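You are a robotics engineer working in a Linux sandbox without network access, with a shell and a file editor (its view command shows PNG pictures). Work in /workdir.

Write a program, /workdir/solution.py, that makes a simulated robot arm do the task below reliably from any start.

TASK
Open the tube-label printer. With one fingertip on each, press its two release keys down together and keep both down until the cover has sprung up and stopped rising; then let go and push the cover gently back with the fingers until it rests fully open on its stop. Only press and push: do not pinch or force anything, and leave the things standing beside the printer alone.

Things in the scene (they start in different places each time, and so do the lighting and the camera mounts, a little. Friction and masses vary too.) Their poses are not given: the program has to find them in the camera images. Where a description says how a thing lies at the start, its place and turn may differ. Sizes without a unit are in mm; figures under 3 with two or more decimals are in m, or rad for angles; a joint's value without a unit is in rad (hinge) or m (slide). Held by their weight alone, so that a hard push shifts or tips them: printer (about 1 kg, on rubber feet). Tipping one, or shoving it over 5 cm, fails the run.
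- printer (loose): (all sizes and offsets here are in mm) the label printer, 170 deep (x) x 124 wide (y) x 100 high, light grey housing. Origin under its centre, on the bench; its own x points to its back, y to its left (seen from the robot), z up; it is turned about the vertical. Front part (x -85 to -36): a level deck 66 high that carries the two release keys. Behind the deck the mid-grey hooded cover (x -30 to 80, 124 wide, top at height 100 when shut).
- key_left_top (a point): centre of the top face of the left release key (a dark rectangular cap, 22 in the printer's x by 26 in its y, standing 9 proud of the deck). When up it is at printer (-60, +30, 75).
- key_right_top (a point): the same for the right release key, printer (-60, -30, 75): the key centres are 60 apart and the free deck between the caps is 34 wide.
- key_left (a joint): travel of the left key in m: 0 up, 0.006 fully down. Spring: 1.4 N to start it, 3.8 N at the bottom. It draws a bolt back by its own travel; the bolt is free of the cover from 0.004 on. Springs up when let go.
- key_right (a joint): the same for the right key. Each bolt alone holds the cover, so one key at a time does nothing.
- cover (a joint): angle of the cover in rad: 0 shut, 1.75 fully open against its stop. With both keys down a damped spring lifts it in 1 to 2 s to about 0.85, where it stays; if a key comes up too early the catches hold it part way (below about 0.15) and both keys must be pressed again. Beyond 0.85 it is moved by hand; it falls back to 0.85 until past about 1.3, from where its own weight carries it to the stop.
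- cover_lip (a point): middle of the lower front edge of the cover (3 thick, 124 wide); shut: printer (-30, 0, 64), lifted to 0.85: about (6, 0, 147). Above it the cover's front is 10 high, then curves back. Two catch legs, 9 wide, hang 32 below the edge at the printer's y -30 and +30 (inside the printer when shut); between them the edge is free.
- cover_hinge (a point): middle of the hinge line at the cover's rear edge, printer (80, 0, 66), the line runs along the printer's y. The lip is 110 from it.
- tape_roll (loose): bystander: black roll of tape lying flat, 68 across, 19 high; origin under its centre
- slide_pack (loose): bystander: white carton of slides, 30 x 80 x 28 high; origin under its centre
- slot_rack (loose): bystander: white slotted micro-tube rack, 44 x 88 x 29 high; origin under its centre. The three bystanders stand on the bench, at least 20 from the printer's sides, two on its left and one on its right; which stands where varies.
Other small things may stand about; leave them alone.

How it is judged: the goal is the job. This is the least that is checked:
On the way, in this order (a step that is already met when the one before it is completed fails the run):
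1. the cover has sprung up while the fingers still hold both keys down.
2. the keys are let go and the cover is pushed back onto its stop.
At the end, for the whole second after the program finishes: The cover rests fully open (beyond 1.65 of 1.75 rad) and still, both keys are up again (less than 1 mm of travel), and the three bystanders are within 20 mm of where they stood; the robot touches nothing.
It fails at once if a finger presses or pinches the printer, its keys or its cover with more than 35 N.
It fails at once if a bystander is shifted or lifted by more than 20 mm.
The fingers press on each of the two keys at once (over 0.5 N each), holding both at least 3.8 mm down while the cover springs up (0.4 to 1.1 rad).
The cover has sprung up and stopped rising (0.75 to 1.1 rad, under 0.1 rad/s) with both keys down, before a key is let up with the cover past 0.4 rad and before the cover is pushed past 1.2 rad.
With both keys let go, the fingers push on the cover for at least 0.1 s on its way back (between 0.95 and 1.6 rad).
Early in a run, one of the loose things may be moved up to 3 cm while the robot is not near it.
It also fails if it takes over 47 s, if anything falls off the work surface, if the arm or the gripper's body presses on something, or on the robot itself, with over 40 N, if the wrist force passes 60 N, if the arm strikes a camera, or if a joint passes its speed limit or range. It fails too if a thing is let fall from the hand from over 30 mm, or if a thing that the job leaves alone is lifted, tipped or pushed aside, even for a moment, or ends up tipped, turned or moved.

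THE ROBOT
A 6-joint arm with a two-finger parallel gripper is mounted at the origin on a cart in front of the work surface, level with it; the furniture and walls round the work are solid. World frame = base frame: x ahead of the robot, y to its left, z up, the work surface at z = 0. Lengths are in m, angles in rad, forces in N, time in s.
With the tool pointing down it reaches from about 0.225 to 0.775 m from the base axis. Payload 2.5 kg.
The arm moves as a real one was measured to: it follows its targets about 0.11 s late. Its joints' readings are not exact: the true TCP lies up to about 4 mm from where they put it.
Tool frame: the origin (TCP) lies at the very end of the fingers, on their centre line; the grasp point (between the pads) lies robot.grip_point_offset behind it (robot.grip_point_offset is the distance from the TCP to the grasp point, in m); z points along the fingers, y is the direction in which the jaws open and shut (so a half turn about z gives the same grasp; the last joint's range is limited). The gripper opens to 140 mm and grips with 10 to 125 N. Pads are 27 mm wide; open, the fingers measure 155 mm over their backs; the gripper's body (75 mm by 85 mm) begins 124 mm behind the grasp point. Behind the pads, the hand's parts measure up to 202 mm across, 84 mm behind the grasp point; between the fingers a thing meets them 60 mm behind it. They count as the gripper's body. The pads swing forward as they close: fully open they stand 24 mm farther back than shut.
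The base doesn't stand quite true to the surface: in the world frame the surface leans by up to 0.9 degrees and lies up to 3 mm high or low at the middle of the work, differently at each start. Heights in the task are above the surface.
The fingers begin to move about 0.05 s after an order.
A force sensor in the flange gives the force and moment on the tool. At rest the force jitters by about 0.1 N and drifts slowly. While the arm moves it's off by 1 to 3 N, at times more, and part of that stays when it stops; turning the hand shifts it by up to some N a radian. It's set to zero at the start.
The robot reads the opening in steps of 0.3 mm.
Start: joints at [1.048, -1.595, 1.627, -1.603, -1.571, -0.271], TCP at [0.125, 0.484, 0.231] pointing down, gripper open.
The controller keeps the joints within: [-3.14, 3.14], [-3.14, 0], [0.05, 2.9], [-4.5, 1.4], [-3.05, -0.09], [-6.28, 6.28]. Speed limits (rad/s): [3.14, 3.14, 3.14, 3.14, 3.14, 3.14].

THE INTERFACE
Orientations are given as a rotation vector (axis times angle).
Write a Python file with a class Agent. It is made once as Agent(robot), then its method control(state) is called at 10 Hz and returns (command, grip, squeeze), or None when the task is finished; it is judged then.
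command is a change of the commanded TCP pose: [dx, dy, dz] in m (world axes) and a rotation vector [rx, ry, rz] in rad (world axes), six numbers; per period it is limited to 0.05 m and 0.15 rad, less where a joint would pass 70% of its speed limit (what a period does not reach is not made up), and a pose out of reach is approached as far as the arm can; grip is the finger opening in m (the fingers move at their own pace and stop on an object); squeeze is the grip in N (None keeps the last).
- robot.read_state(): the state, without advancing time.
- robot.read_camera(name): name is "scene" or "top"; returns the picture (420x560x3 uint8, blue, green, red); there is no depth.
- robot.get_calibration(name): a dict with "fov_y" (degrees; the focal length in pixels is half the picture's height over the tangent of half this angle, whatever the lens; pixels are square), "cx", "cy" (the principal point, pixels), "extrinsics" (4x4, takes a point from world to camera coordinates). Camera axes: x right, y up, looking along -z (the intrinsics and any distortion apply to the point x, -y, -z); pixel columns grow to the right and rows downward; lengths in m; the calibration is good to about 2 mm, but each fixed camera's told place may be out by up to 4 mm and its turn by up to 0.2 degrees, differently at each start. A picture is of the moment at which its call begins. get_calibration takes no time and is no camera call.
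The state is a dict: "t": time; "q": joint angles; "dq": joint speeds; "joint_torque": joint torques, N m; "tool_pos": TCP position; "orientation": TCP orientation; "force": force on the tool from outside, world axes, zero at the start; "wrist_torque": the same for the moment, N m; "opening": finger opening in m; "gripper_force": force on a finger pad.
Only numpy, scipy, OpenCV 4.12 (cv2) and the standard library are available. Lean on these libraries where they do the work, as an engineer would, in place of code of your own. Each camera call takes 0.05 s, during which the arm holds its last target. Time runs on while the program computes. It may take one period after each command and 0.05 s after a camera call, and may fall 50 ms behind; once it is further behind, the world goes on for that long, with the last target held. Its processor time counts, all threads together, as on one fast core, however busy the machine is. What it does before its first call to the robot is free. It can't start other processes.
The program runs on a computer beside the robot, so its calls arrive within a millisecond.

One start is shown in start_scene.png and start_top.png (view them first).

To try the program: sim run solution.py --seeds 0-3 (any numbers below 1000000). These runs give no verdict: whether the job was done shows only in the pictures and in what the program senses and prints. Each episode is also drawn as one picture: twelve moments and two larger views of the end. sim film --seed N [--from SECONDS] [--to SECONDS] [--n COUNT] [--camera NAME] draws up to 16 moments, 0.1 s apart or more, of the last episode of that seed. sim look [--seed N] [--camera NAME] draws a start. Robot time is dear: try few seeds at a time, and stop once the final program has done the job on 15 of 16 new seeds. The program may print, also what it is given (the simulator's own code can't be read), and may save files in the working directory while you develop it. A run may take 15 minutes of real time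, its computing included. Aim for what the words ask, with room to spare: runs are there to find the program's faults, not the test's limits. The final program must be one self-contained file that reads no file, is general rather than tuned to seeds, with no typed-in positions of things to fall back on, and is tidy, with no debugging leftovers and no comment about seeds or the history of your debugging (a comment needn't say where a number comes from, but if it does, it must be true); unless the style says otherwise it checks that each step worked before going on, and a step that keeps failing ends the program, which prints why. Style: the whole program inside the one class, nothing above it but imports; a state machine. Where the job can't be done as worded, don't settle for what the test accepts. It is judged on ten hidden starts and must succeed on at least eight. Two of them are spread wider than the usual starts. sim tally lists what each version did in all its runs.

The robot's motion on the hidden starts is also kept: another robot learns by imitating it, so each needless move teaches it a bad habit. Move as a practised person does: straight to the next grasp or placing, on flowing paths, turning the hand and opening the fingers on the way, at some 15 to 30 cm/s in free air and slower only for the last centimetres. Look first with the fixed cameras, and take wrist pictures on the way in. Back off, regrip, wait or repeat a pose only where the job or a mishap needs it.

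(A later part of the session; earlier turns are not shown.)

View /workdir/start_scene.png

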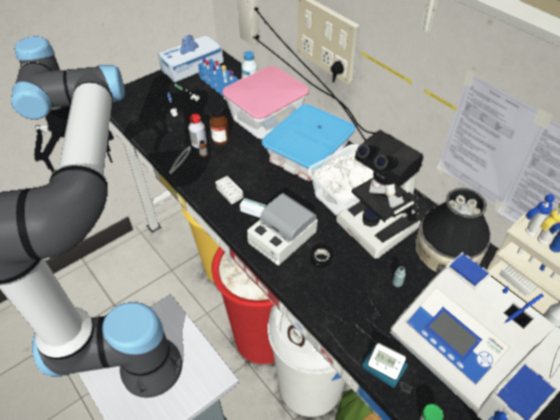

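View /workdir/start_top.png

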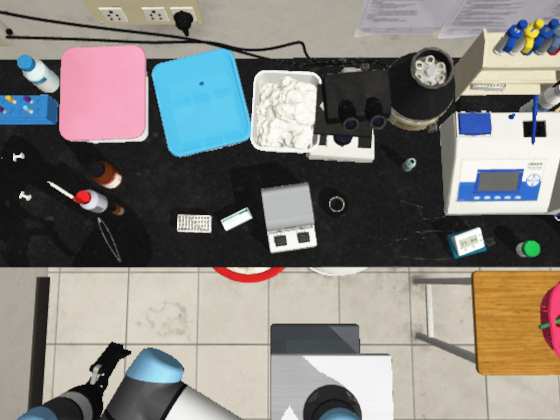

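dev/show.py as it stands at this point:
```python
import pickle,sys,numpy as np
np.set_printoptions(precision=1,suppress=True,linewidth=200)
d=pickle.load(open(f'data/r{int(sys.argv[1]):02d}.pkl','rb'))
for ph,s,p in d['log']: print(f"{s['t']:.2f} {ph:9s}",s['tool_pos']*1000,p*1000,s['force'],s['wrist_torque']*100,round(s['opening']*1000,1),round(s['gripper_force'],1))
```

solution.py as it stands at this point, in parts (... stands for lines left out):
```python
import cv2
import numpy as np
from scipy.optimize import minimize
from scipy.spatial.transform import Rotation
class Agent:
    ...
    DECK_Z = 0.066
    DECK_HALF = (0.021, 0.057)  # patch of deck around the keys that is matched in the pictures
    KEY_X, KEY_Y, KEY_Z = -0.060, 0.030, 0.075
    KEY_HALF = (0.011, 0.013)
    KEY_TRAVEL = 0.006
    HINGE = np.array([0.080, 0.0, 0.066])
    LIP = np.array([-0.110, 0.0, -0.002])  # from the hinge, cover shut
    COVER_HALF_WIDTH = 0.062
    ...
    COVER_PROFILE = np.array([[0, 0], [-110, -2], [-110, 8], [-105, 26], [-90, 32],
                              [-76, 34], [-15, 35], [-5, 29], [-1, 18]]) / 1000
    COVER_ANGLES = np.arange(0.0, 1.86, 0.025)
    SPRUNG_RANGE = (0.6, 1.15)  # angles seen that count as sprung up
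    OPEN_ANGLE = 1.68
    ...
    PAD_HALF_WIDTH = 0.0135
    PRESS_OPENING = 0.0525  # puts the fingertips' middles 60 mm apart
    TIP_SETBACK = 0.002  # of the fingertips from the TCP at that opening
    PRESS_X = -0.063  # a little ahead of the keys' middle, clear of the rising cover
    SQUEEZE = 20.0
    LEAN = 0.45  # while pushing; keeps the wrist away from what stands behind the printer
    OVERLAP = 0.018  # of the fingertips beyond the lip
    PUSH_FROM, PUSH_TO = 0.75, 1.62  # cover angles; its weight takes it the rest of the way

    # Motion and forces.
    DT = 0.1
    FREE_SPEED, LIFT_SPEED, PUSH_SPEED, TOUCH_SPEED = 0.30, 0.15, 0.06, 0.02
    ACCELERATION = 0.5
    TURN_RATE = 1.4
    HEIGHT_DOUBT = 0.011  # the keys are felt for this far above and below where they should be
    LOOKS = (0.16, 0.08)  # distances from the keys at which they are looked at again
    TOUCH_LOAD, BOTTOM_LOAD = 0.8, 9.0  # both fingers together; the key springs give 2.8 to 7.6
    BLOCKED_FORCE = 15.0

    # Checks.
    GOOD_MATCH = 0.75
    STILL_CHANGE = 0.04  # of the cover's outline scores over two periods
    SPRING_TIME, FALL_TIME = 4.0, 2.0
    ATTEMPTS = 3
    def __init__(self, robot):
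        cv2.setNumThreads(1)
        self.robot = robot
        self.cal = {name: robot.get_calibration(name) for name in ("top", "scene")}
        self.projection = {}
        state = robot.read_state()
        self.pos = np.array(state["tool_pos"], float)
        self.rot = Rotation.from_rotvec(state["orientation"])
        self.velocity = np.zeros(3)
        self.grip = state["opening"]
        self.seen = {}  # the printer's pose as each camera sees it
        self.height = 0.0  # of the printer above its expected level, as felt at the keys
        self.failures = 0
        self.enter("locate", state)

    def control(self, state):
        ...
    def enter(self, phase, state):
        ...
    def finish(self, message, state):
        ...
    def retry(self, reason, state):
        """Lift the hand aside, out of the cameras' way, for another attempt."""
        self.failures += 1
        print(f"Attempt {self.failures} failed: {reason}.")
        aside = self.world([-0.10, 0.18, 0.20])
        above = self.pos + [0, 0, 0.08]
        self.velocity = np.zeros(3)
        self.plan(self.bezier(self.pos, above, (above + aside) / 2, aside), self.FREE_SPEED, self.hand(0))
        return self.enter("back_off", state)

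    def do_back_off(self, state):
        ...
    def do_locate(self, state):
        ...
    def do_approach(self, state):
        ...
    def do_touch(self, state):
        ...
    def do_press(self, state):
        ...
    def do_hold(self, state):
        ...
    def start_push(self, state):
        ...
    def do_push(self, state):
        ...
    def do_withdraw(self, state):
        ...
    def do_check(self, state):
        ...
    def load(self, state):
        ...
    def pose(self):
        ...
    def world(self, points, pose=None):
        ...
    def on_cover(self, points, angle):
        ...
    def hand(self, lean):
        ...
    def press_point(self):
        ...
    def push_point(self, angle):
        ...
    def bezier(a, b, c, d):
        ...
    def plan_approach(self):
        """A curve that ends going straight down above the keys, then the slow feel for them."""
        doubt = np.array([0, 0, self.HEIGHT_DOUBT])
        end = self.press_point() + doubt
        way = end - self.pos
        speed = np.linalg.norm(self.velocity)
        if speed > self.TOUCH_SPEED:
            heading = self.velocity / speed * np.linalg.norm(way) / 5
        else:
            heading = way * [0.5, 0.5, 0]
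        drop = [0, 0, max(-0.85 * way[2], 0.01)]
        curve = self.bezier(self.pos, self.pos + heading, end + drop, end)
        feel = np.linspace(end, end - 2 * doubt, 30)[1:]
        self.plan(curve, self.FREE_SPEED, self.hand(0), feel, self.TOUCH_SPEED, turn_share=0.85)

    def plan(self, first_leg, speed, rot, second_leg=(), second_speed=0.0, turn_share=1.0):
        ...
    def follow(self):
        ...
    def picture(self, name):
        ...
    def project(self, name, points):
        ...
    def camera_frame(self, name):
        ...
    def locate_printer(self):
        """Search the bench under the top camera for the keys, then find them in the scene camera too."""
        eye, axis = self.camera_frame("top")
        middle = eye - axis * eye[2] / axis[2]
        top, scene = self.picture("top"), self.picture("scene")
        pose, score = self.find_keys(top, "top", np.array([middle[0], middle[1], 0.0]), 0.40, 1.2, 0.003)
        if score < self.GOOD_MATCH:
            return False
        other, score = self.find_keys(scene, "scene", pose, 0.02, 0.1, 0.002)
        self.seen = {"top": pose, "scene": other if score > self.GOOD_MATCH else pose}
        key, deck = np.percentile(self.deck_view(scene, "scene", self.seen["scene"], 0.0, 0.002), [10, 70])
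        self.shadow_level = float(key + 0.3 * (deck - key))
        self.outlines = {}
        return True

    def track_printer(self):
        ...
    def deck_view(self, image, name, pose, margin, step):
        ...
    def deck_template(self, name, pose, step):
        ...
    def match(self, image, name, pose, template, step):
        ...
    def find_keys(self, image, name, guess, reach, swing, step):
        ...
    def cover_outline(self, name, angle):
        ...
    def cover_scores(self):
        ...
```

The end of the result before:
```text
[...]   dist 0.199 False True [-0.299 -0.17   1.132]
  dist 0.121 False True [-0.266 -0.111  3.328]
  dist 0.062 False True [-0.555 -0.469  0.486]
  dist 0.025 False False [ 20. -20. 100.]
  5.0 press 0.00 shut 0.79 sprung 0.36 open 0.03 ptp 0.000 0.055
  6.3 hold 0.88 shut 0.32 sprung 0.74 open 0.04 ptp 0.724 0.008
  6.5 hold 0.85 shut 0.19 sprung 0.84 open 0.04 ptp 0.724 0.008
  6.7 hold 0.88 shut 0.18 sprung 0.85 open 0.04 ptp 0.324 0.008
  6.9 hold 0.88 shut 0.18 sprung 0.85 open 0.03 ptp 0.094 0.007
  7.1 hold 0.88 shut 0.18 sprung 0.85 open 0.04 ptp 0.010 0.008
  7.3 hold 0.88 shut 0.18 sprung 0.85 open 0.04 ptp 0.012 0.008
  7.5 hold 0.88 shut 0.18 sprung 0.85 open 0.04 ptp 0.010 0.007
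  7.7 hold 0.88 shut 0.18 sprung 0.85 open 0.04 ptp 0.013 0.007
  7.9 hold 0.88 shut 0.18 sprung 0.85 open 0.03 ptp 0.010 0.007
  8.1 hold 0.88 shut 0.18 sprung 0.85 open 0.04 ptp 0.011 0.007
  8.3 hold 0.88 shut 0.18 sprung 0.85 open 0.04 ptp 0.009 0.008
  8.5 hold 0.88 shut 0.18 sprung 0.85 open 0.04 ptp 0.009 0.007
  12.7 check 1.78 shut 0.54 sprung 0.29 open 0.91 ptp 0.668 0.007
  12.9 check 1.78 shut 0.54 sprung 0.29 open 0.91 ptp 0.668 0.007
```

```bash
cd /workdir; python3 - <<'E'
s=open('solution.py').read()
s=s.replace("0.40, 1.2, 0.003)","0.40, 1.2, 0.004)")
s=s.replace('''        aside = self.world([-0.10''','''        self.pos = np.array(state["tool_pos"], float)
        aside = self.world([-0.10''')
open('solution.py','w').write(s)
E
mkdir -p logs; cat > dev/log_tail.py <<'E'

Base=Agent
import pickle
FAULT=None
class Agent(Base):
    def __init__(s,robot):
        s.log=[];s.pics=[];s.n=0
        Base.__init__(s,robot)
        s.id=int(abs(s.cal['top']['extrinsics'][0,3])*1e7)%9000+100
    def picture(s,n):
        im=Base.picture(s,n);s.pics.append((s.phase,n,im.astype(np.uint8)));return im
    def locate_printer(s):
        ok=Base.locate_printer(s);s.n+=1
        print('located',s.id,s.pose.round(4),((s.seen['scene']-s.seen['top'])*1000).round(1))
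        s.PUSH_TO=Base.PUSH_TO
        if s.n==1:
            if FAULT=='moved': s.seen={k:v+[.022,-.02,.1] for k,v in s.seen.items()}
            if FAULT=='miss': s.seen['top']=s.seen['top']+[0,.036,0]
            if FAULT=='short': s.PUSH_TO=1.05
        return ok
    def track_printer(s):
        r=Base.track_printer(s)
        if r: print('moved',s.pose.round(4))
        return r
    def control(s,st):
        ph=s.phase;h=s.history
        out=Base.control(s,st)
        if s.phase!=ph: print(f"{st['t']:.1f} {s.phase}",np.round(h,2) if ph=='check' else '',end='; ')
        s.log.append((s.phase,st,s.pos.copy()))
        if out is None:
            print('\nheight',round(s.height*1000,1),'peak pad',{p:round(max(l[1]['gripper_force'] for l in s.log if l[0]==p),2) for p in dict.fromkeys(l[0] for l in s.log)})
            pickle.dump(dict(log=s.log,pics=s.pics,cal=s.cal,pose=s.pose),open(f'/workdir/logs/r{s.id}.pkl','wb'))
        return out
E
sed -i "s|data/r{int(sys.argv\[1\]):02d}|logs/r{sys.argv[1]}|" dev/show.py
cat solution.py dev/log_tail.py > dev/log.py; sim run dev/log.py --seeds 3
i=4; for f in moved miss short; do sed "s/^FAULT=None/FAULT='$f'/" dev/log.py > dev/f_$f.py; sim run dev/f_$f.py --seeds $i; i=$((i+4)); done
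```

```text
seed 3: ran (11.21 s, 0.11 s of it while the program computed)
  peaks (forces smoothed over 0.04 s; joint_speed as a share of its limit): {'wrist_N': 15.58, 'joint_speed': 0.27}
  printed:
    located 966 [ 0.4653 -0.038   0.256 ] [-2.5 -2.5  0.6]
    0.0 approach ; 3.1 touch ; 4.1 press ; 5.3 hold ; 6.3 push ; 8.9 withdraw ; 9.6 check ; The cover rests fully open.
    9.8 done [1.75 1.75]; 
    height -6.0 peak pad {'approach': 0.0, 'touch': 0.0, 'press': 4.03, 'hold': 7.18, 'push': 7.18, 'withdraw': 0.0, 'check': 0.0, 'done': 0.0}
seed 3 drawn, picture: /workdir/pics/film_10_3.png
1 run
seed 4: ran (10.57 s, 0.12 s of it while the program computed)
  peaks (forces smoothed over 0.04 s; joint_speed as a share of its limit): {'wrist_N': 14.7, 'joint_speed': 0.32}
  printed:
    located 5113 [0.49   0.0583 0.1119] [0.9 0.  6.9]
    0.0 approach ; moved [0.4901 0.0585 0.113 ]
    3.0 touch ; 3.7 press ; 4.7 hold ; 5.7 push ; 8.3 withdraw ; 9.0 check ; The cover rests fully open.
    9.2 done [1.78 1.78]; 
    height 1.3 peak pad {'approach': 0.0, 'touch': 0.0, 'press': 3.61, 'hold': 6.61, 'push': 6.6, 'withdraw': 0.0, 'check': 0.0, 'done': 0.0}
seed 4 drawn, picture: /workdir/pics/film_11_4.png
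1 run
seed 8: ran (15.18 s, 0.28 s of it while the program computed)
  peaks (forces smoothed over 0.04 s; joint_speed as a share of its limit): {'wrist_N': 13.98, 'joint_speed': 0.34}
  printed:
    located 5968 [0.4793 0.1707 0.2226] [ 5.  -0.8 -1.2]
    0.0 approach ; 2.6 touch ; Attempt 1 failed: the fingers did not meet the keys.
    3.9 back_off ; located 5968 [0.4796 0.1706 0.2135] [ 4.5 -0.8 12.6]
    5.4 approach ; 7.2 touch ; 8.0 press ; 9.5 hold ; 10.3 push ; 12.9 withdraw ; 13.6 check ; The cover rests fully open.
    13.8 done [1.75 1.75]; 
    height -2.3 peak pad {'approach': 0.0, 'touch': 0.0, 'back_off': 0.0, 'press': 3.59, 'hold': 6.32, 'push': 6.31, 'withdraw': 0.0, 'check': 0.0, 'done': 0.0}
seed 8 drawn, picture: /workdir/pics/film_12_8.png
1 run
seed 12: ran (15.94 s, 1.04 s of it while the program computed)
  peaks (forces smoothed over 0.04 s; joint_speed as a share of its limit): {'wrist_N': 15.98, 'joint_speed': 0.34}
  printed:
    located 8863 [ 0.4262  0.1225 -0.0598] [-0.1 -7.   5.5]
    0.0 approach ; 2.6 touch ; 3.4 press ; 4.5 hold ; 5.5 push ; 7.0 withdraw ; 7.7 check ; Attempt 1 failed: the cover is not on its stop.
    9.9 back_off [0.85 0.85 0.85 0.85 0.85 0.85 0.85 0.85 0.85 0.85 0.85 0.85]; located 8863 [ 0.4262  0.1225 -0.0598] [-0.1 -7.   5.5]
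    11.4 locate ; located 8863 [ 0.4262  0.1225 -0.0598] [-0.1 -7.   5.5]
    located 8863 [ 0.4262  0.1225 -0.0598] [-0.1 -7.   5.5]
    located 8863 [ 0.4262  0.1225 -0.0598] [-0.1 -7.   5.5]
    located 8863 [ 0.4262  0.1225 -0.0598] [-0.1 -7.   5.5]
    located 8863 [ 0.4262  0.1225 -0.0598] [-0.1 -7.   5.5]
    located 8863 [ 0.4262  0.1225 -0.0598] [-0.1 -7.   5.5]
    located 8863 [ 0.4262  0.1225 -0.0598] [-0.1 -7.   5.5]
    located 8863 [ 0.4262  0.1225 -0.0598] [-0.1 -7.   5.5]
    located 8863 [ 0.4262  0.1225 -0.0598] [-0.1 -7.   5.5]
    located 8863 [ 0.4262  0.1225 -0.0598] [-0.1 -7.   5.5]
    located 8863 [ 0.4262  0.1225 -0.0598] [-0.1 -7.   5.5]
    Giving up: the printer's keys are not to be seen.
    14.4 done ; 
    height -1.6 peak pad {'approach': 0.0, 'touch': 0.0, 'press': 4.13, 'hold': 7.3, 'push': 7.29, 'withdraw': 0.12, 'check': 0.0, 'back_off': 0.0, 'locate': 0.0, 'done': 0.0}
seed 12 drawn, picture: /workdir/pics/film_13_12.png
1 run
```

```bash
cd /workdir; python3 -c "
import pickle,cv2,numpy as np
d=pickle.load(open('logs/r8863.pkl','rb'))
cv2.imwrite('pics/z.png',np.hstack([cv2.resize(p[2][140:340,170:370],None,fx=4,fy=4,interpolation=cv2.INTER_CUBIC) for p in d['pics'][-2:]]))"; python3 dev/show.py 966 | cut -c1-140
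```

View /workdir/pics/z.png

```text
0.00 approach  [124.6 484.2 231.2] [127.2 480.2 231.2] [0. 0. 0.] [-0.6  0.1  0.5] 140.0 0.0
0.31 approach  [125.1 483.4 231.2] [130.1 475.8 231.2] [-0.1  0.9 -0.8] [6.5 3.8 0.1] 130.2 0.0
0.41 approach  [127.3 480.  231.1] [136.9 465.1 231.2] [-0.   0.2 -1.2] [ 1.1  0.4 -0.1] 105.1 0.0
0.51 approach  [130.9 474.5 231.1] [146.3 450.6 231.1] [-1.4 -0.6 -0.1] [10.   6.4  0.6] 80.0 0.0
0.61 approach  [137.5 464.3 231.1] [158.5 431.7 230.9] [-1.3  0.8  0.1] [ 6.6  5.5 -0.5] 55.3 0.0
0.71 approach  [147.1 449.7 231.1] [173.4 408.6 230.5] [-0.2  0.5 -1.2] [ 4.8  4.4 -0.1] 52.5 0.0
0.81 approach  [159.4 430.9 230.9] [189.6 383.5 229.9] [-0.4  1.1 -2.4] [6.8 4.8 0.3] 52.5 0.0
0.91 approach  [174.1 408.4 230.6] [205.9 358.3 229.1] [-0.1  1.6 -1.3] [4.3 2.3 0.2] 52.5 0.0
1.01 approach  [190.1 383.8 230. ] [222.2 333.1 228.1] [ 0.2  0.1 -1.3] [-0.2 -0.3 -0.8] 52.5 0.0
1.11 approach  [206.3 358.7 229.2] [238.4 307.9 226.8] [ 1.5 -0.4 -1.4] [-0.4  0.7 -0.7] 52.5 0.0
1.21 approach  [222.6 333.6 228.2] [254.7 282.8 225.2] [-0.1 -1.1 -0.8] [-2.   0.5 -0.5] 52.5 0.0
1.31 approach  [238.9 308.4 226.8] [270.9 257.6 223.2] [ 0.9 -0.5 -0.3] [ 0.2 -0.4  0. ] 52.5 0.0
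1.41 approach  [255.1 283.3 225.2] [287.2 232.5 220.8] [ 1.  -0.8 -2. ] [-0.4  0.5 -0.3] 52.5 0.0
1.51 approach  [271.4 258.2 223.2] [303.4 207.4 218. ] [-0.7 -1.8 -1.7] [-0.9  0.5 -1.3] 52.5 0.0
1.61 approach  [287.5 233.1 220.8] [319.5 182.4 214.7] [-1.  -1.5  1.3] [-0.2  2.  -0.2] 52.5 0.0
1.71 approach  [303.7 208.1 218. ] [335.7 157.4 210.8] [ 1.1 -1.   0.3] [-0.1  1.  -1.3] 52.5 0.0
1.81 approach  [319.9 183.1 214.7] [351.8 132.5 206.1] [ 1.  -1.9 -1.5] [-1.4  0.5 -1.8] 52.5 0.0
1.91 approach  [336.  158.1 210.8] [367.8 107.7 200.6] [ 0.3 -1.7 -1.5] [-0.3  0.9 -0.1] 52.5 0.0
2.01 approach  [352.1 133.3 206.1] [383.6  83.2 194. ] [-0.4  0.2 -1. ] [-0.   0.4 -0.9] 52.5 0.0
2.11 approach  [368.  108.5 200.5] [399.3  58.9 185.9] [-1.5 -0.5  0.3] [-0.3  0.2 -0.9] 52.5 0.0
2.21 approach  [383.9  83.9 193.9] [414.7  35.1 176.1] [ 0.1 -1.  -0.7] [ 0.1  0.8 -1. ] 52.5 0.0
2.31 approach  [399.6  59.7 185.8] [429.5  12.2 163.7] [ 1.4 -1.5 -1.1] [-0.7  0.3 -1.2] 52.5 0.0
2.46 approach  [416.8  32.5 174.4] [443.   -8.7 148. ] [-1.2  0.1  1.3] [16.9 11.8 -0.1] 52.5 0.0
2.56 approach  [429.9  12.6 163.2] [452.9 -24.  130.7] [-0.6 -0.7  0.5] [ 1.2 -0.1 -0.5] 52.5 0.0
2.66 approach  [442.5  -7.2 147.9] [458.8 -33.1 113.8] [ 1.3 -1.8 -2. ] [-8.5 -3.9 -2.1] 52.5 0.0
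2.81 approach  [453.4 -24.7 128.6] [461.4 -37.3  99.5] [ 0.4 -1.6  0.5] [ 0.1  1.3 -0.4] 52.5 0.0
2.91 approach  [458.3 -32.2 114.3] [462.2 -38.5  89.6] [-0.3 -1.7 -2.2] [-7.1 -3.  -0.9] 52.5 0.0
3.01 approach  [460.9 -36.5 100.5] [462.3 -38.7  84.6] [ 0.  -2.2 -1.4] [-6.7 -2.1 -2.5] 52.5 0.0
3.11 touch     [461.9 -38.2  90.7] [462.4 -38.7  82.3] [-0.2 -1.2 -1.9] [-2.2 -0.7 -2. ] 52.5 0.0
3.21 touch     [462.2 -38.6  85.3] [462.4 -38.7  80.3] [ 0.2 -1.8 -0.8] [-1.3 -0.5 -1.5] 52.5 0.0
3.31 touch     [462.3 -38.7  82.4] [462.4 -38.7  78.3] [-0.1 -1.8 -0.3] [-0.3  1.5 -1.3] 52.5 0.0
3.41 touch     [462.3 -38.7  80.3] [462.4 -38.7  76.3] [-0.2 -1.9 -0.6] [-0.7  1.6 -1.3] 52.5 0.0
3.51 touch     [462.4 -38.7  78.3] [462.4 -38.7  74.3] [ 0.2 -1.5 -0.3] [-0.4 -0.2 -2.2] 52.5 0.0
3.61 touch     [462.4 -38.7  76.3] [462.4 -38.7  72.3] [-0.3 -1.3 -0.7] [ 0.1  0.7 -2. ] 52.5 0.0
3.71 touch     [462.4 -38.7  74.3] [462.4 -38.7  70.3] [-0.5 -1.3 -0.8] [-0.8  2.1 -0.9] 52.5 0.0
3.81 touch     [462.4 -38.7  72.3] [462.4 -38.7  68.3] [ 0.3 -0.8 -0.5] [-0.3 -0.2 -0.6] 52.5 0.0
3.91 touch     [462.4 -38.7  70.3] [462.4 -38.7  66.3] [-0.1 -0.7 -0.6] [0.5 1.4 0.2] 52.5 0.0
4.01 touch     [462.4 -38.7  68.3] [462.4 -38.7  64.3] [ 0.5 -1.3 -0.2] [ 0.6  0.1 -0.7] 52.5 0.0
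4.11 press     [462.4 -38.7  66.4] [462.4 -38.7  63.3] [-1.7 -0.8  4.2] [17.2 51.9  1.8] 52.5 2.1
4.21 press     [462.4 -38.7  64.7] [462.4 -38.7  62.8] [-1.7 -0.5  4.9] [19.2 59.8  0.2] 52.5 2.6
4.31 press     [462.4 -38.7  63.6] [462.4 -38.7  62.5] [-1.7 -0.9  4.7] [22.6 55.8  1.8] 52.5 2.5
4.41 press     [462.4 -38.7  63.1] [462.4 -38.7  62.3] [-2.6 -0.5  5.2] [25.7 67.7  1.1] 52.5 2.8
4.51 press     [462.5 -38.7  62.8] [462.4 -38.7  62. ] [-2.8 -0.7  6.1] [27.2 73.4  1.4] 52.5 2.9
4.61 press     [462.5 -38.7  62.6] [462.4 -38.7  61.8] [-2.7 -0.7  6.2] [28.  75.4  1.2] 52.5 3.0
4.71 press     [462.5 -38.7  62.3] [462.4 -38.7  61.5] [-2.9 -0.2  5.9] [28.9 77.4  1.3] 52.5 3.1
4.81 press     [462.5 -38.7  62.1] [462.4 -38.7  61.3] [-2.9 -0.2  6.5] [30.9 80.7  0.3] 52.5 3.2
4.91 press     [462.5 -38.7  61.8] [462.4 -38.7  61. ] [-3.5  0.1  6.5] [31.  83.   1.2] 52.5 3.3
5.01 press     [462.5 -38.7  61.6] [462.4 -38.7  60.8] [-3.4 -0.3  6.6] [32.6 85.5  1.5] 52.5 3.4
5.11 press     [462.5 -38.7  61.3] [462.4 -38.7  60.5] [-3.2 -0.6  6.9] [33.3 87.7  1.1] 52.5 3.5
5.21 press     [462.5 -38.7  61.1] [462.4 -38.7  60.3] [-3.6 -0.2  7.4] [40.1 99.3  1.4] 52.5 4.0
5.31 hold      [462.5 -38.7  61. ] [462.4 -38.7  60.3] [-5.   0.3 11.3] [ 60.7 156.3   2.3] 52.5 5.9
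5.51 hold      [462.5 -38.7  60.9] [462.4 -38.7  60.3] [-6.2  0.3 13.8] [ 74.4 199.2   3.7] 52.5 7.2
5.71 hold      [462.5 -38.7  60.9] [462.4 -38.7  60.3] [-6.1  0.6 13.9] [ 76.1 197.8   4.6] 52.5 7.2
5.91 hold      [462.5 -38.7  60.9] [462.4 -38.7  60.3] [-6.   0.6 13.8] [ 75.7 198.    3.8] 52.5 7.2
6.11 hold      [462.5 -38.8  60.9] [462.4 -38.7  60.3] [-6.2  0.6 14.1] [ 74.7 198.1   3. ] 52.5 7.2
6.31 push      [462.5 -38.8  60.9] [462.4 -38.7  62.9] [-6.1  0.6 14.1] [ 76.  198.7   3.8] 52.5 7.2
6.51 push      [462.4 -38.7  61.2] [462.8 -38.6  70.3] [-2.9 -0.   6.5] [ 35.4 101.8   0.9] 52.5 3.4
6.61 push      [462.5 -38.6  64. ] [465.1 -38.   82.5] [-1.4 -0.3  4. ] [ 6.6 91.8  0.5] 52.5 2.2
6.71 push      [463.2 -38.4  71.2] [472.9 -35.9  94.8] [ 0.4 -0.4 -1.9] [-3.1 12.8 -1.5] 52.5 0.0
6.81 push      [466.4 -37.6  82.4] [486.4 -32.4 100. ] [-0.1 -1.2 -1. ] [-8.6 34.  -1.5] 42.7 0.0
6.91 push      [474.6 -35.6  93.1] [500.7 -28.7 102.3] [ 0.  -1.8  0.2] [-12.4  49.   -1.6] 17.6 0.0
7.01 push      [487.  -32.4  98.9] [512.2 -25.7 106.9] [ 0.4 -1.8 -0.4] [-15.1  62.9  -0.9] 0.0 0.0
7.11 push      [500.1 -28.9 102.3] [517.9 -24.2 112. ] [ 0.3 -1.4 -1.2] [-19.8  75.4  -1.3] 0.0 0.0
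7.21 push      [510.6 -26.1 106.7] [521.9 -23.1 116.4] [ 0.5 -0.7 -0.9] [-19.3  80.1  -0.9] 0.0 0.0
7.31 push      [517.  -24.4 111.6] [526.2 -22.  120.4] [-0.9 -2.  -1.7] [-20.7  84.   -1.3] 0.0 0.0
7.41 push      [521.7 -23.2 116.1] [530.6 -20.8 124.3] [-0.2 -1.1 -1.2] [-20.2  83.2  -2. ] 0.0 0.0
7.51 push      [526.1 -22.1 120.3] [535.3 -19.6 127.9] [ 0.2 -1.7 -1.5] [-25.7  95.7  -2.7] 0.0 0.2
7.61 push      [530.6 -20.9 124.2] [540.1 -18.4 131.2] [-0.9 -1.8  0.1] [-27.   97.   -4.8] 0.0 0.3
7.71 push      [535.2 -19.7 127.8] [545.1 -17.1 134.2] [-0.7 -1.6  0.1] [-27.6  94.4  -3.2] 0.0 0.2
7.81 push      [540.1 -18.4 131.1] [550.3 -15.7 137. ] [-1.  -2.7 -0.2] [-26.6  92.7  -4.5] 0.0 0.2
7.91 push      [545.1 -17.1 134.1] [555.6 -14.3 139.4] [-0.7 -2.  -0.2] [-25.6  90.1  -4.2] 0.0 0.1
8.01 push      [550.2 -15.8 136.9] [561.  -12.9 141.6] [-0.6 -1.7 -0.2] [-25.4  88.1  -2.9] 0.0 0.1
8.11 push      [555.5 -14.4 139.4] [566.5 -11.5 143.4] [-0.4 -2.1  0.5] [-23.3  87.5  -3.4] 0.0 0.1
8.21 push      [560.9 -13.  141.5] [572.1 -10.  145. ] [-1.2 -2.3 -1.2] [-24.   86.9  -2.6] 0.0 0.1
8.31 push      [566.4 -11.5 143.4] [577.8  -8.5 146.2] [-0.5 -1.7  0.2] [-22.  85.  -3.] 0.0 0.0
8.41 push      [572.1 -10.  144.9] [583.5  -7.  147.1] [ 0.1 -2.5 -0.3] [-21.9  84.3  -2.3] 0.0 0.0
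8.51 push      [577.7  -8.6 146.1] [589.3  -5.5 147.7] [-0.1 -1.7 -0.7] [-21.1  83.7  -1.9] 0.0 0.0
8.61 push      [583.5  -7.  147. ] [595.1  -4.  147.9] [ 0.4 -1.3 -1. ] [-19.9  82.1  -1.3] 0.0 0.0
8.71 push      [589.2  -5.5 147.6] [598.9  -3.  147.9] [-0.  -1.1 -0.4] [-20.6  82.6  -1.2] 0.0 0.0
8.81 push      [594.6  -4.1 147.9] [599.8  -2.7 147.9] [ 0.  -1.7 -0.2] [-20.5  79.5  -2. ] 0.0 0.0
8.91 withdraw  [598.2  -3.2 147.9] [597.4  -3.4 148.6] [-0.2 -1.3 -0.6] [-19.6  78.3  -1. ] 0.0 0.0
9.01 withdraw  [599.   -3.  147.9] [590.5  -5.2 150.7] [ 0.5 -1.2 -0.7] [-19.9  77.9  -2.1] 0.0 0.0
9.11 withdraw  [596.3  -3.6 148.7] [579.   -8.2 154.3] [ 1.1 -0.7 -1. ] [-19.5  78.3  -1.9] 0.0 0.0
9.21 withdraw  [589.4  -5.5 150.9] [565.7 -11.7 158.4] [ 0.4 -1.2 -0.1] [-20.2  77.1  -1.8] 0.0 0.0
9.31 withdraw  [578.5  -8.4 154.4] [556.5 -14.1 161.3] [-0.  -1.7  0. ] [-19.3  79.5  -1.7] 0.0 0.0
9.41 withdraw  [566.6 -11.5 158.2] [552.4 -15.2 162.6] [-0.2 -1.6 -0.3] [-21.5  86.3  -2.9] 0.0 0.0
9.51 withdraw  [557.9 -13.8 161. ] [551.4 -15.4 162.9] [ 0.8 -1.8  0.3] [-21.2  87.7  -1.3] 0.0 0.0
9.61 check     [553.4 -15.  162.5] [551.4 -15.4 162.9] [-0.3 -1.6 -0.1] [-22.1  86.6  -2. ] 0.0 0.0
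9.81 done      [551.5 -15.4 162.9] [551.4 -15.4 162.9] [ 0.3 -1.5 -0.4] [-20.3  82.1  -1.3] 0.0 0.0
```

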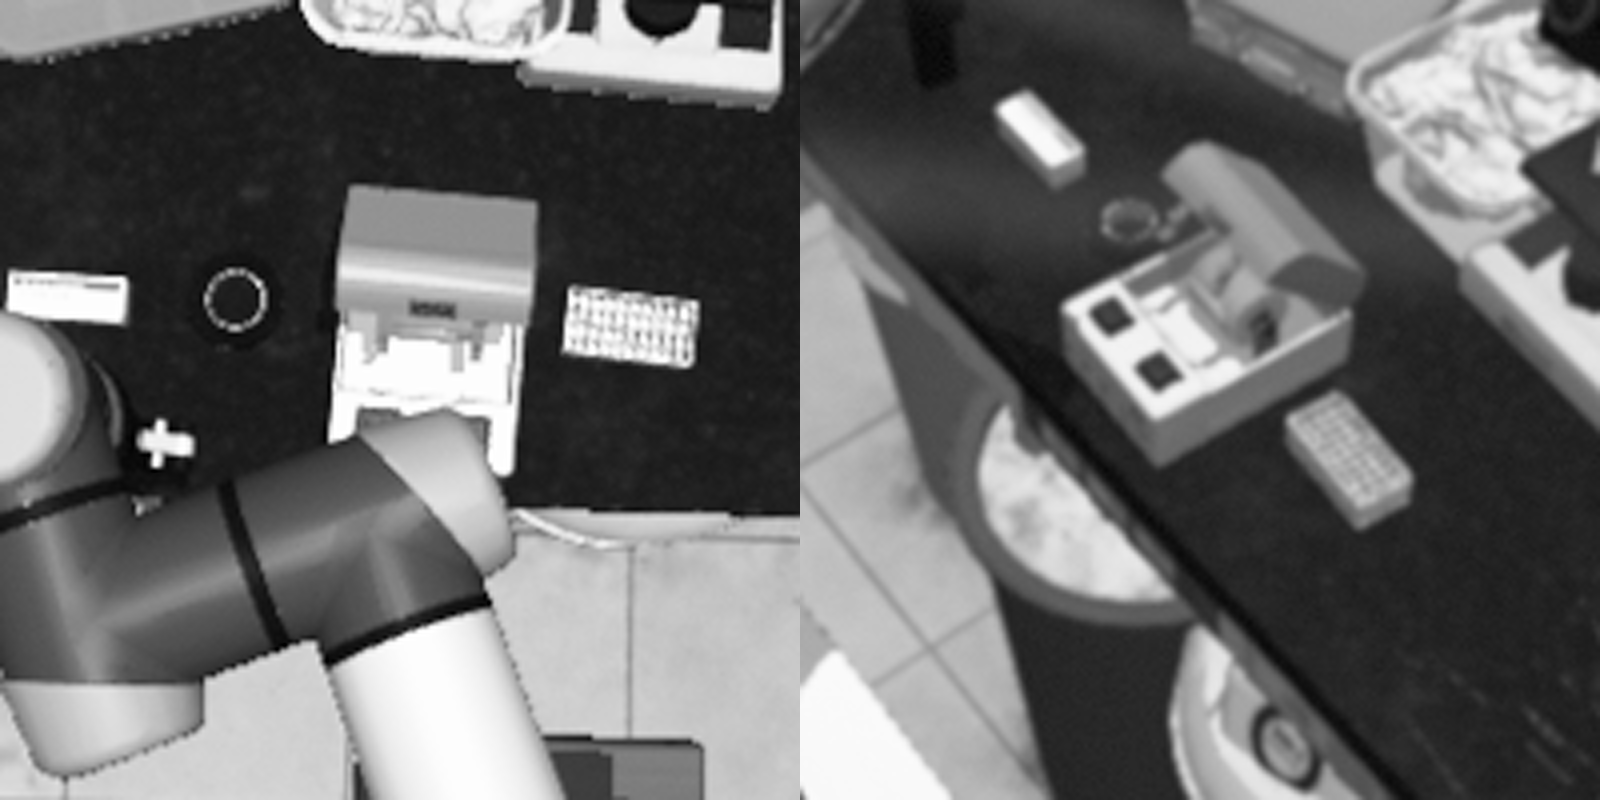

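```bash
cd /workdir; python3 - <<'E'
s=open('solution.py').read()
def rep(a,b):
    global s
    assert s.count(a)==1,a
    s=s.replace(a,b)
rep('''        aside = self.world([-0.10, 0.18, 0.20])
''','''        way = self.home - self.press_point()
        aside = self.press_point() + way * min(1.0, self.BACK_OFF / np.linalg.norm(way))
        aside[2] = self.home[2]
''')
rep('"""Lift the hand aside, out of the cameras\' way, for another attempt."""','"""Take the hand part of the way home, out of the cameras\' way, for another attempt."""')
rep('''        self.rot = Rotation.from_rotvec(state["orientation"])
''','''        self.home = self.pos.copy()
        self.rot = Rotation.from_rotvec(state["orientation"])
''')
rep("    HEIGHT_DOUBT = 0.011  # the keys are felt for this far above and below where they should be\n",
    "    FEEL_ABOVE, FEEL_BELOW = 0.011, 0.013  # the keys are felt for within this of their expected height\n    BACK_OFF = 0.32\n")
rep('''        doubt = np.array([0, 0, self.HEIGHT_DOUBT])
        end = self.press_point() + doubt
''','''        end = self.press_point() + [0, 0, self.FEEL_ABOVE]
''')
rep("end - 2 * doubt, 30","self.press_point() - [0, 0, self.FEEL_BELOW], 30")
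open('solution.py','w').write(s)
E
cat solution.py dev/log_tail.py > dev/log.py; sed "s/^FAULT=None/FAULT='short'/" dev/log.py > dev/f_short.py; sim run dev/f_short.py --seeds 12
```

```text
seed 12: ran (18.71 s, 0.21 s of it while the program computed)
  peaks (forces smoothed over 0.04 s; joint_speed as a share of its limit): {'wrist_N': 15.98, 'joint_speed': 0.34}
  printed:
    located 8863 [ 0.4262  0.1225 -0.0598] [-0.1 -7.   5.5]
    0.0 approach ; 2.6 touch ; 3.4 press ; 4.5 hold ; 5.5 push ; 7.0 withdraw ; 7.7 check ; Attempt 1 failed: the cover is not on its stop.
    9.9 back_off [0.85 0.85 0.85 0.85 0.85 0.85 0.85 0.85 0.85 0.85 0.85 0.85]; located 8863 [ 0.4262  0.1225 -0.058 ] [-0.1 -6.9  3.3]
    11.8 push ; 16.4 withdraw ; 17.1 check ; The cover rests fully open.
    17.3 done [1.75 1.75]; 
    height -1.6 peak pad {'approach': 0.0, 'touch': 0.0, 'press': 4.13, 'hold': 7.3, 'push': 7.29, 'withdraw': 0.12, 'check': 0.0, 'back_off': 0.0, 'done': 0.0}
seed 12 drawn, picture: /workdir/pics/film_14_12.png
1 run
```

```bash
cd /workdir; sim run solution.py --seeds 101-104
```

```text
seed 101: ran (10.74 s, 0.14 s of it while the program computed)
  peaks (forces smoothed over 0.04 s; joint_speed as a share of its limit): {'wrist_N': 16.67, 'joint_speed': 0.32}
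  printed:
    The cover rests fully open.
seed 102: ran (10.86 s, 0.16 s of it while the program computed)
  peaks (forces smoothed over 0.04 s; joint_speed as a share of its limit): {'wrist_N': 13.43, 'joint_speed': 0.3}
  printed:
    The cover rests fully open.
seed 103: ran (11.27 s, 0.17 s of it while the program computed)
  peaks (forces smoothed over 0.04 s; joint_speed as a share of its limit): {'wrist_N': 14.62, 'joint_speed': 0.32}
  printed:
    The cover rests fully open.
seed 104: ran (10.51 s, 0.11 s of it while the program computed)
  peaks (forces smoothed over 0.04 s; joint_speed as a share of its limit): {'wrist_N': 14.52, 'joint_speed': 0.33}
  printed:
    The cover rests fully open.
seed 101 drawn, picture: /workdir/pics/film_18_101.png
seed 102 drawn, picture: /workdir/pics/film_18_102.png
seed 103 drawn, picture: /workdir/pics/film_18_103.png
seed 104 drawn, picture: /workdir/pics/film_18_104.png
4 run
```

View /workdir/pics/film_18_101.png

```bash
cd /workdir; sim film --seed 101 --from 4.0 --to 8.5 --n 16 --camera top
```

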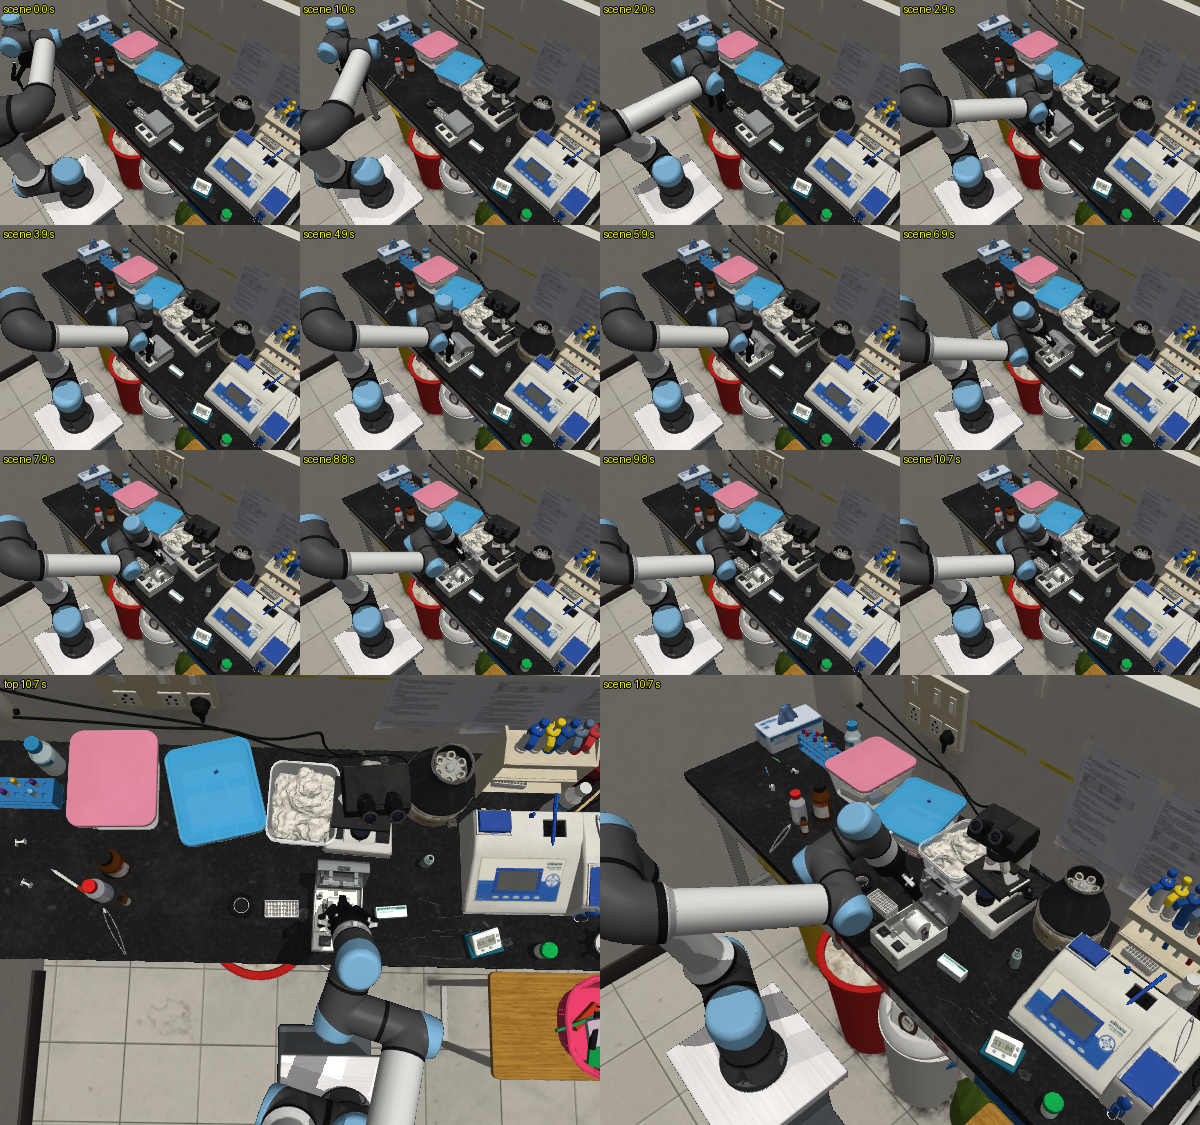

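```text
picture: /workdir/pics/part_0_101.png
```

View /workdir/pics/part_0_101.png

```bash
cd /workdir; sim run solution.py --seeds 105-110
```

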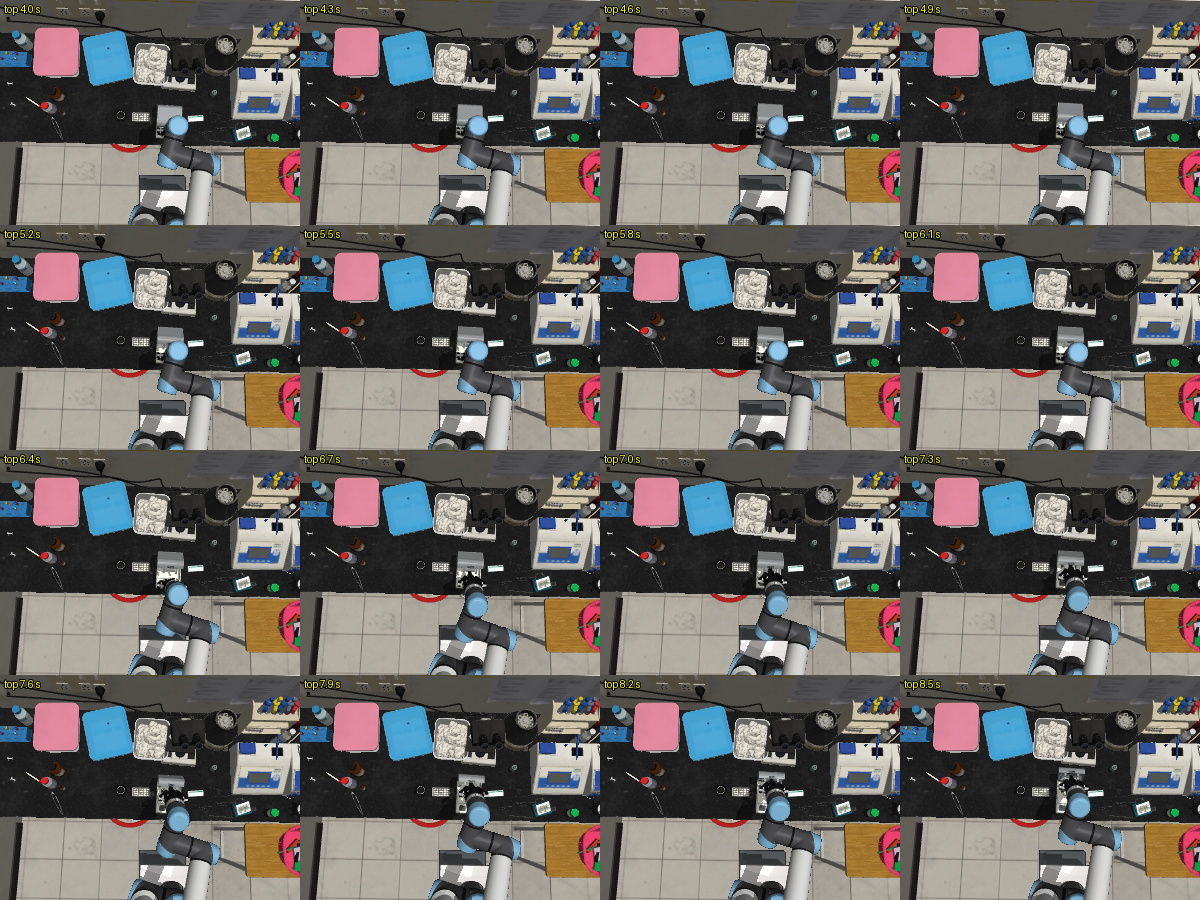

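```text
seed 105: ran (10.05 s, 0.15 s of it while the program computed)
  peaks (forces smoothed over 0.04 s; joint_speed as a share of its limit): {'wrist_N': 15.24, 'joint_speed': 0.33}
  printed:
    The cover rests fully open.
seed 106: ran (11.3 s, 0.1 s of it while the program computed)
  peaks (forces smoothed over 0.04 s; joint_speed as a share of its limit): {'wrist_N': 14.42, 'joint_speed': 0.28}
  printed:
    The cover rests fully open.
seed 107: ran (10.86 s, 0.16 s of it while the program computed)
  peaks (forces smoothed over 0.04 s; joint_speed as a share of its limit): {'wrist_N': 13.24, 'joint_speed': 0.27}
  printed:
    The cover rests fully open.
seed 108: ran (10.47 s, 0.17 s of it while the program computed)
  peaks (forces smoothed over 0.04 s; joint_speed as a share of its limit): {'wrist_N': 13.05, 'joint_speed': 0.33}
  printed:
    The cover rests fully open.
seed 109: ran (10.41 s, 0.11 s of it while the program computed)
  peaks (forces smoothed over 0.04 s; joint_speed as a share of its limit): {'wrist_N': 12.97, 'joint_speed': 0.33}
  printed:
    The cover rests fully open.
seed 110: ran (10.5 s, 0.1 s of it while the program computed)
  peaks (forces smoothed over 0.04 s; joint_speed as a share of its limit): {'wrist_N': 12.44, 'joint_speed': 0.34}
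  printed:
    The cover rests fully open.
seed 105 drawn, picture: /workdir/pics/film_24_105.png
seed 106 drawn, picture: /workdir/pics/film_24_106.png
seed 107 drawn, picture: /workdir/pics/film_24_107.png
seed 108 drawn, picture: /workdir/pics/film_24_108.png
seed 109 drawn, picture: /workdir/pics/film_24_109.png
seed 110 drawn, picture: /workdir/pics/film_24_110.png
6 run
```

```bash
cd /workdir; sim run solution.py --seeds 111-116 | grep -v drawn; sim tally; python3 -c "
import cv2,glob,numpy as np
ims=[]
for s in range(101,117):
    im=cv2.imread(glob.glob(f'pics/film_*_{s}.png')[0])
    c=cv2.resize(im[675+140:675+320,600+220:600+420],None,fx=2.2,fy=2.2,interpolation=cv2.INTER_CUBIC);c=cv2.convertScaleAbs(c,alpha=1.4)
    cv2.putText(c,str(s),(5,25),0,.8,(0,0,255),2);ims.append(c)
cv2.imwrite('pics/z.png',np.vstack([np.hstack(ims[i:i+4]) for i in range(0,16,4)]))"
```

View /workdir/pics/z.png

```text
seed 111: ran (10.85 s, 0.15 s of it while the program computed)
  peaks (forces smoothed over 0.04 s; joint_speed as a share of its limit): {'wrist_N': 13.18, 'joint_speed': 0.31}
  printed:
    The cover rests fully open.
seed 112: ran (10.51 s, 0.11 s of it while the program computed)
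  peaks (forces smoothed over 0.04 s; joint_speed as a share of its limit): {'wrist_N': 15.12, 'joint_speed': 0.31}
  printed:
    The cover rests fully open.
seed 113: ran (11.06 s, 0.16 s of it while the program computed)
  peaks (forces smoothed over 0.04 s; joint_speed as a share of its limit): {'wrist_N': 12.87, 'joint_speed': 0.29}
  printed:
    The cover rests fully open.
seed 114: ran (10.96 s, 0.16 s of it while the program computed)
  peaks (forces smoothed over 0.04 s; joint_speed as a share of its limit): {'wrist_N': 12.93, 'joint_speed': 0.29}
  printed:
    The cover rests fully open.
seed 115: ran (11.01 s, 0.11 s of it while the program computed)
  peaks (forces smoothed over 0.04 s; joint_speed as a share of its limit): {'wrist_N': 17.03, 'joint_speed': 0.28}
  printed:
    The cover rests fully open.
seed 116: ran (10.42 s, 0.12 s of it while the program computed)
  peaks (forces smoothed over 0.04 s; joint_speed as a share of its limit): {'wrist_N': 13.37, 'joint_speed': 0.32}
  printed:
    The cover rests fully open.
6 run
version 1, dev/grab.py: 1 runs, on seeds 0; peak wrist force 0 N, highest fall 0 mm, largest shift of a thing to be left alone 0 mm
version 2, dev/rec.py: 1 runs, on seeds 0; peak wrist force 20 N, highest fall 0 mm, largest shift of a thing to be left alone 0 mm
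version 3, dev/rec.py: 4 runs, on seeds 6-7,9,11; peak wrist force 14 N, highest fall 0 mm, largest shift of a thing to be left alone 0 mm
version 4, dev/rec.py: 3 runs, on seeds 2,6-7; peak wrist force 14 N, highest fall 0 mm, largest shift of a thing to be left alone 0 mm
version 5, dev/log.py: 1 runs, on seeds 3; peak wrist force 16 N, highest fall 0 mm, largest shift of a thing to be left alone 0 mm
version 6, dev/f_moved.py: 1 runs, on seeds 4; peak wrist force 15 N, highest fall 0 mm, largest shift of a thing to be left alone 0 mm
version 7, dev/f_miss.py: 1 runs, on seeds 8; peak wrist force 14 N, highest fall 0 mm, largest shift of a thing to be left alone 0 mm
version 8, dev/f_short.py: 1 runs, on seeds 12; peak wrist force 16 N, highest fall 0 mm, largest shift of a thing to be left alone 0 mm
version 9, dev/f_short.py: 1 runs, on seeds 12; peak wrist force 16 N, highest fall 0 mm, largest shift of a thing to be left alone 0 mm
version 10, solution.py as it stands: 16 runs, on seeds 101-116; peak wrist force 17 N, highest fall 0 mm, largest shift of a thing to be left alone 0 mm
```

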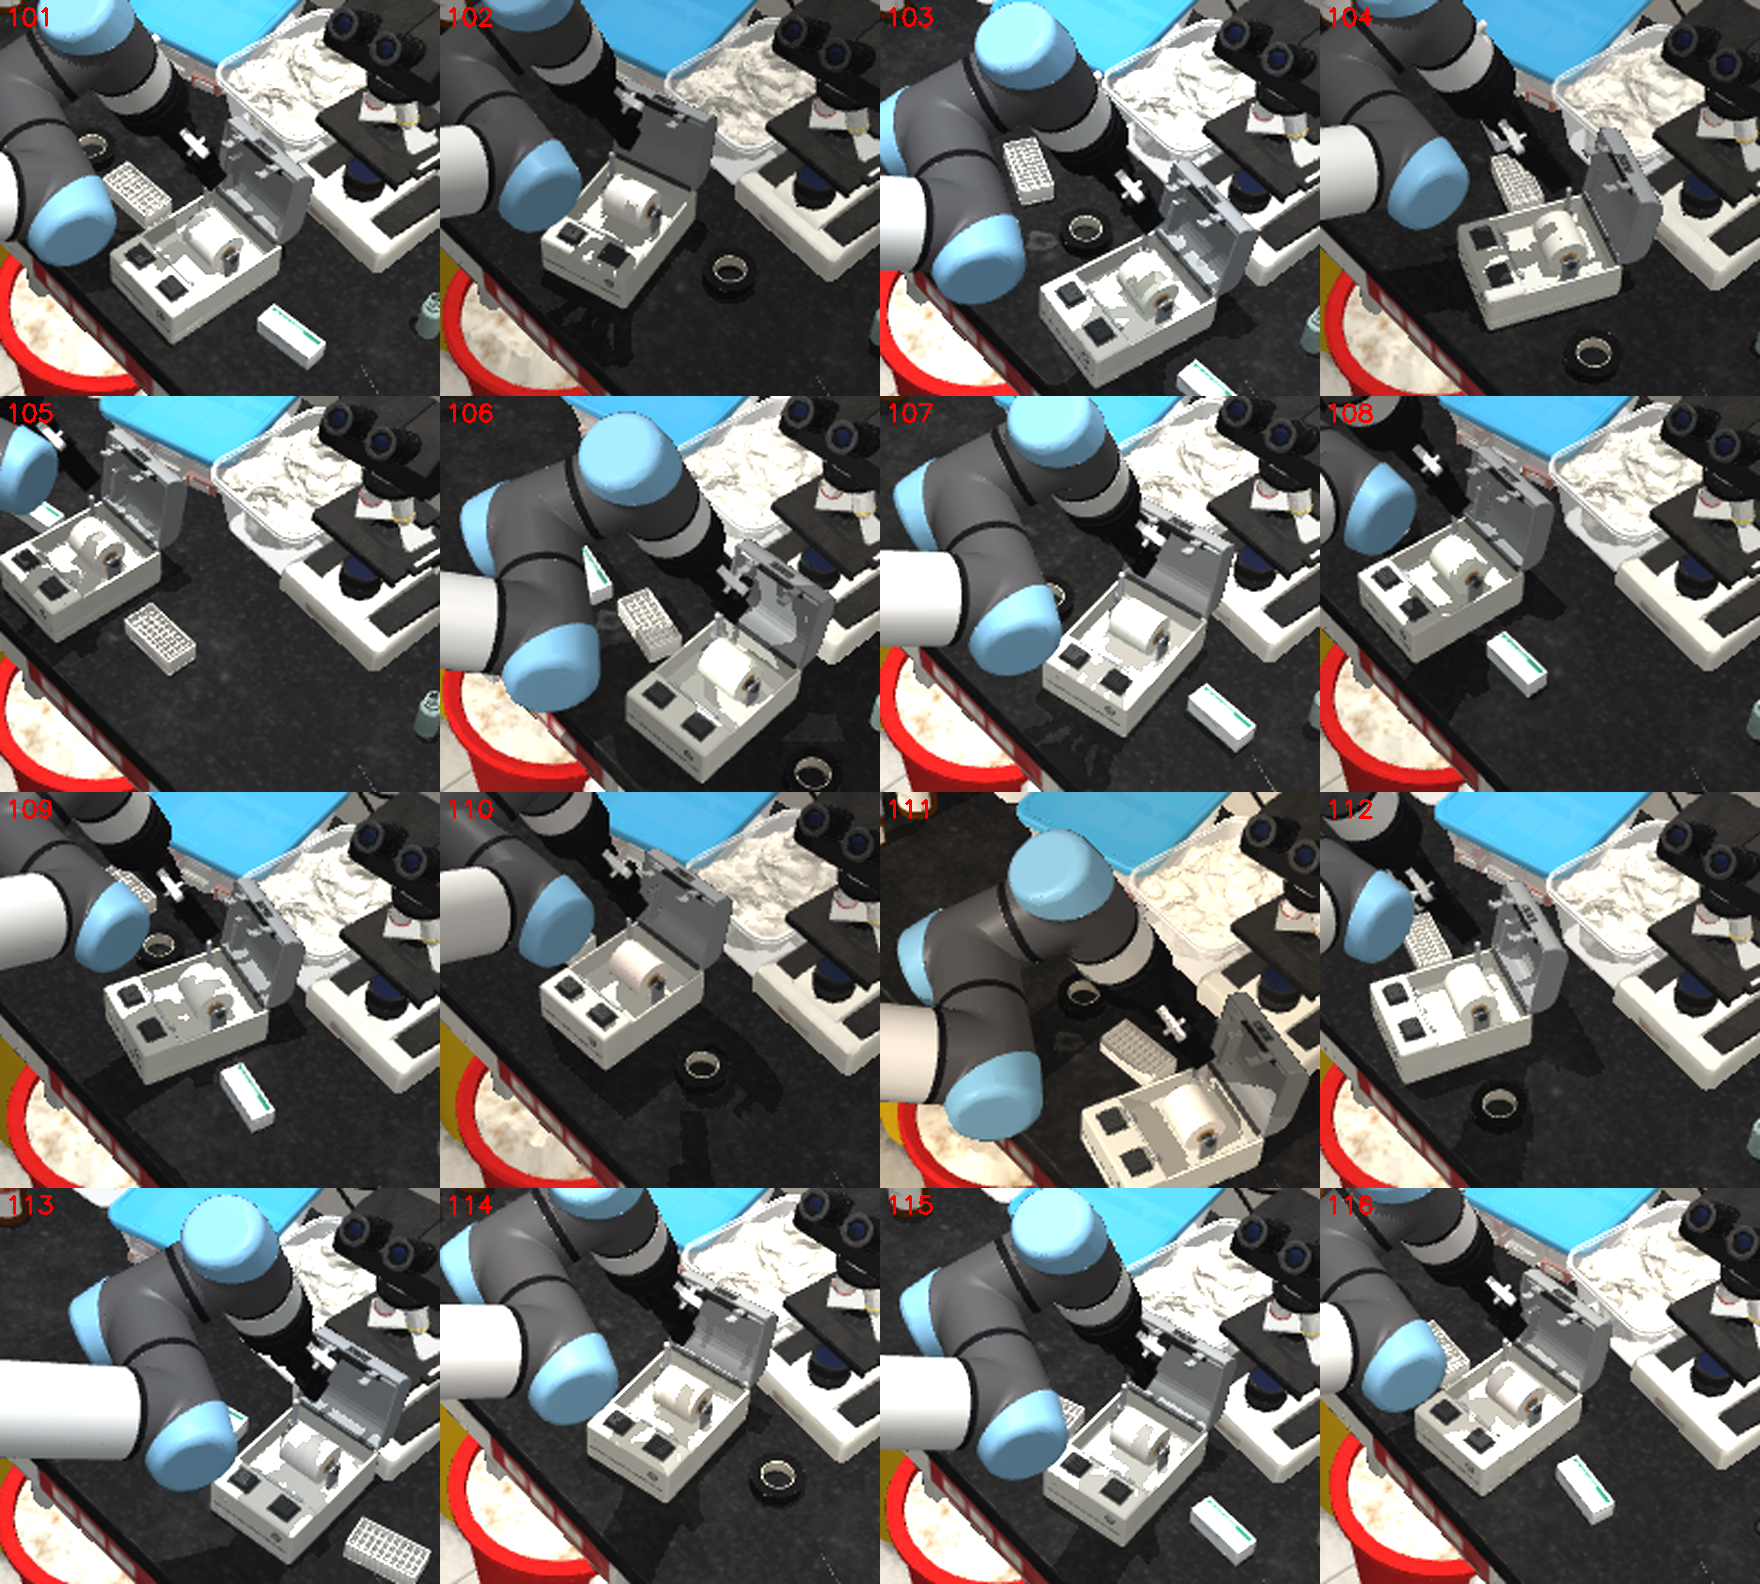

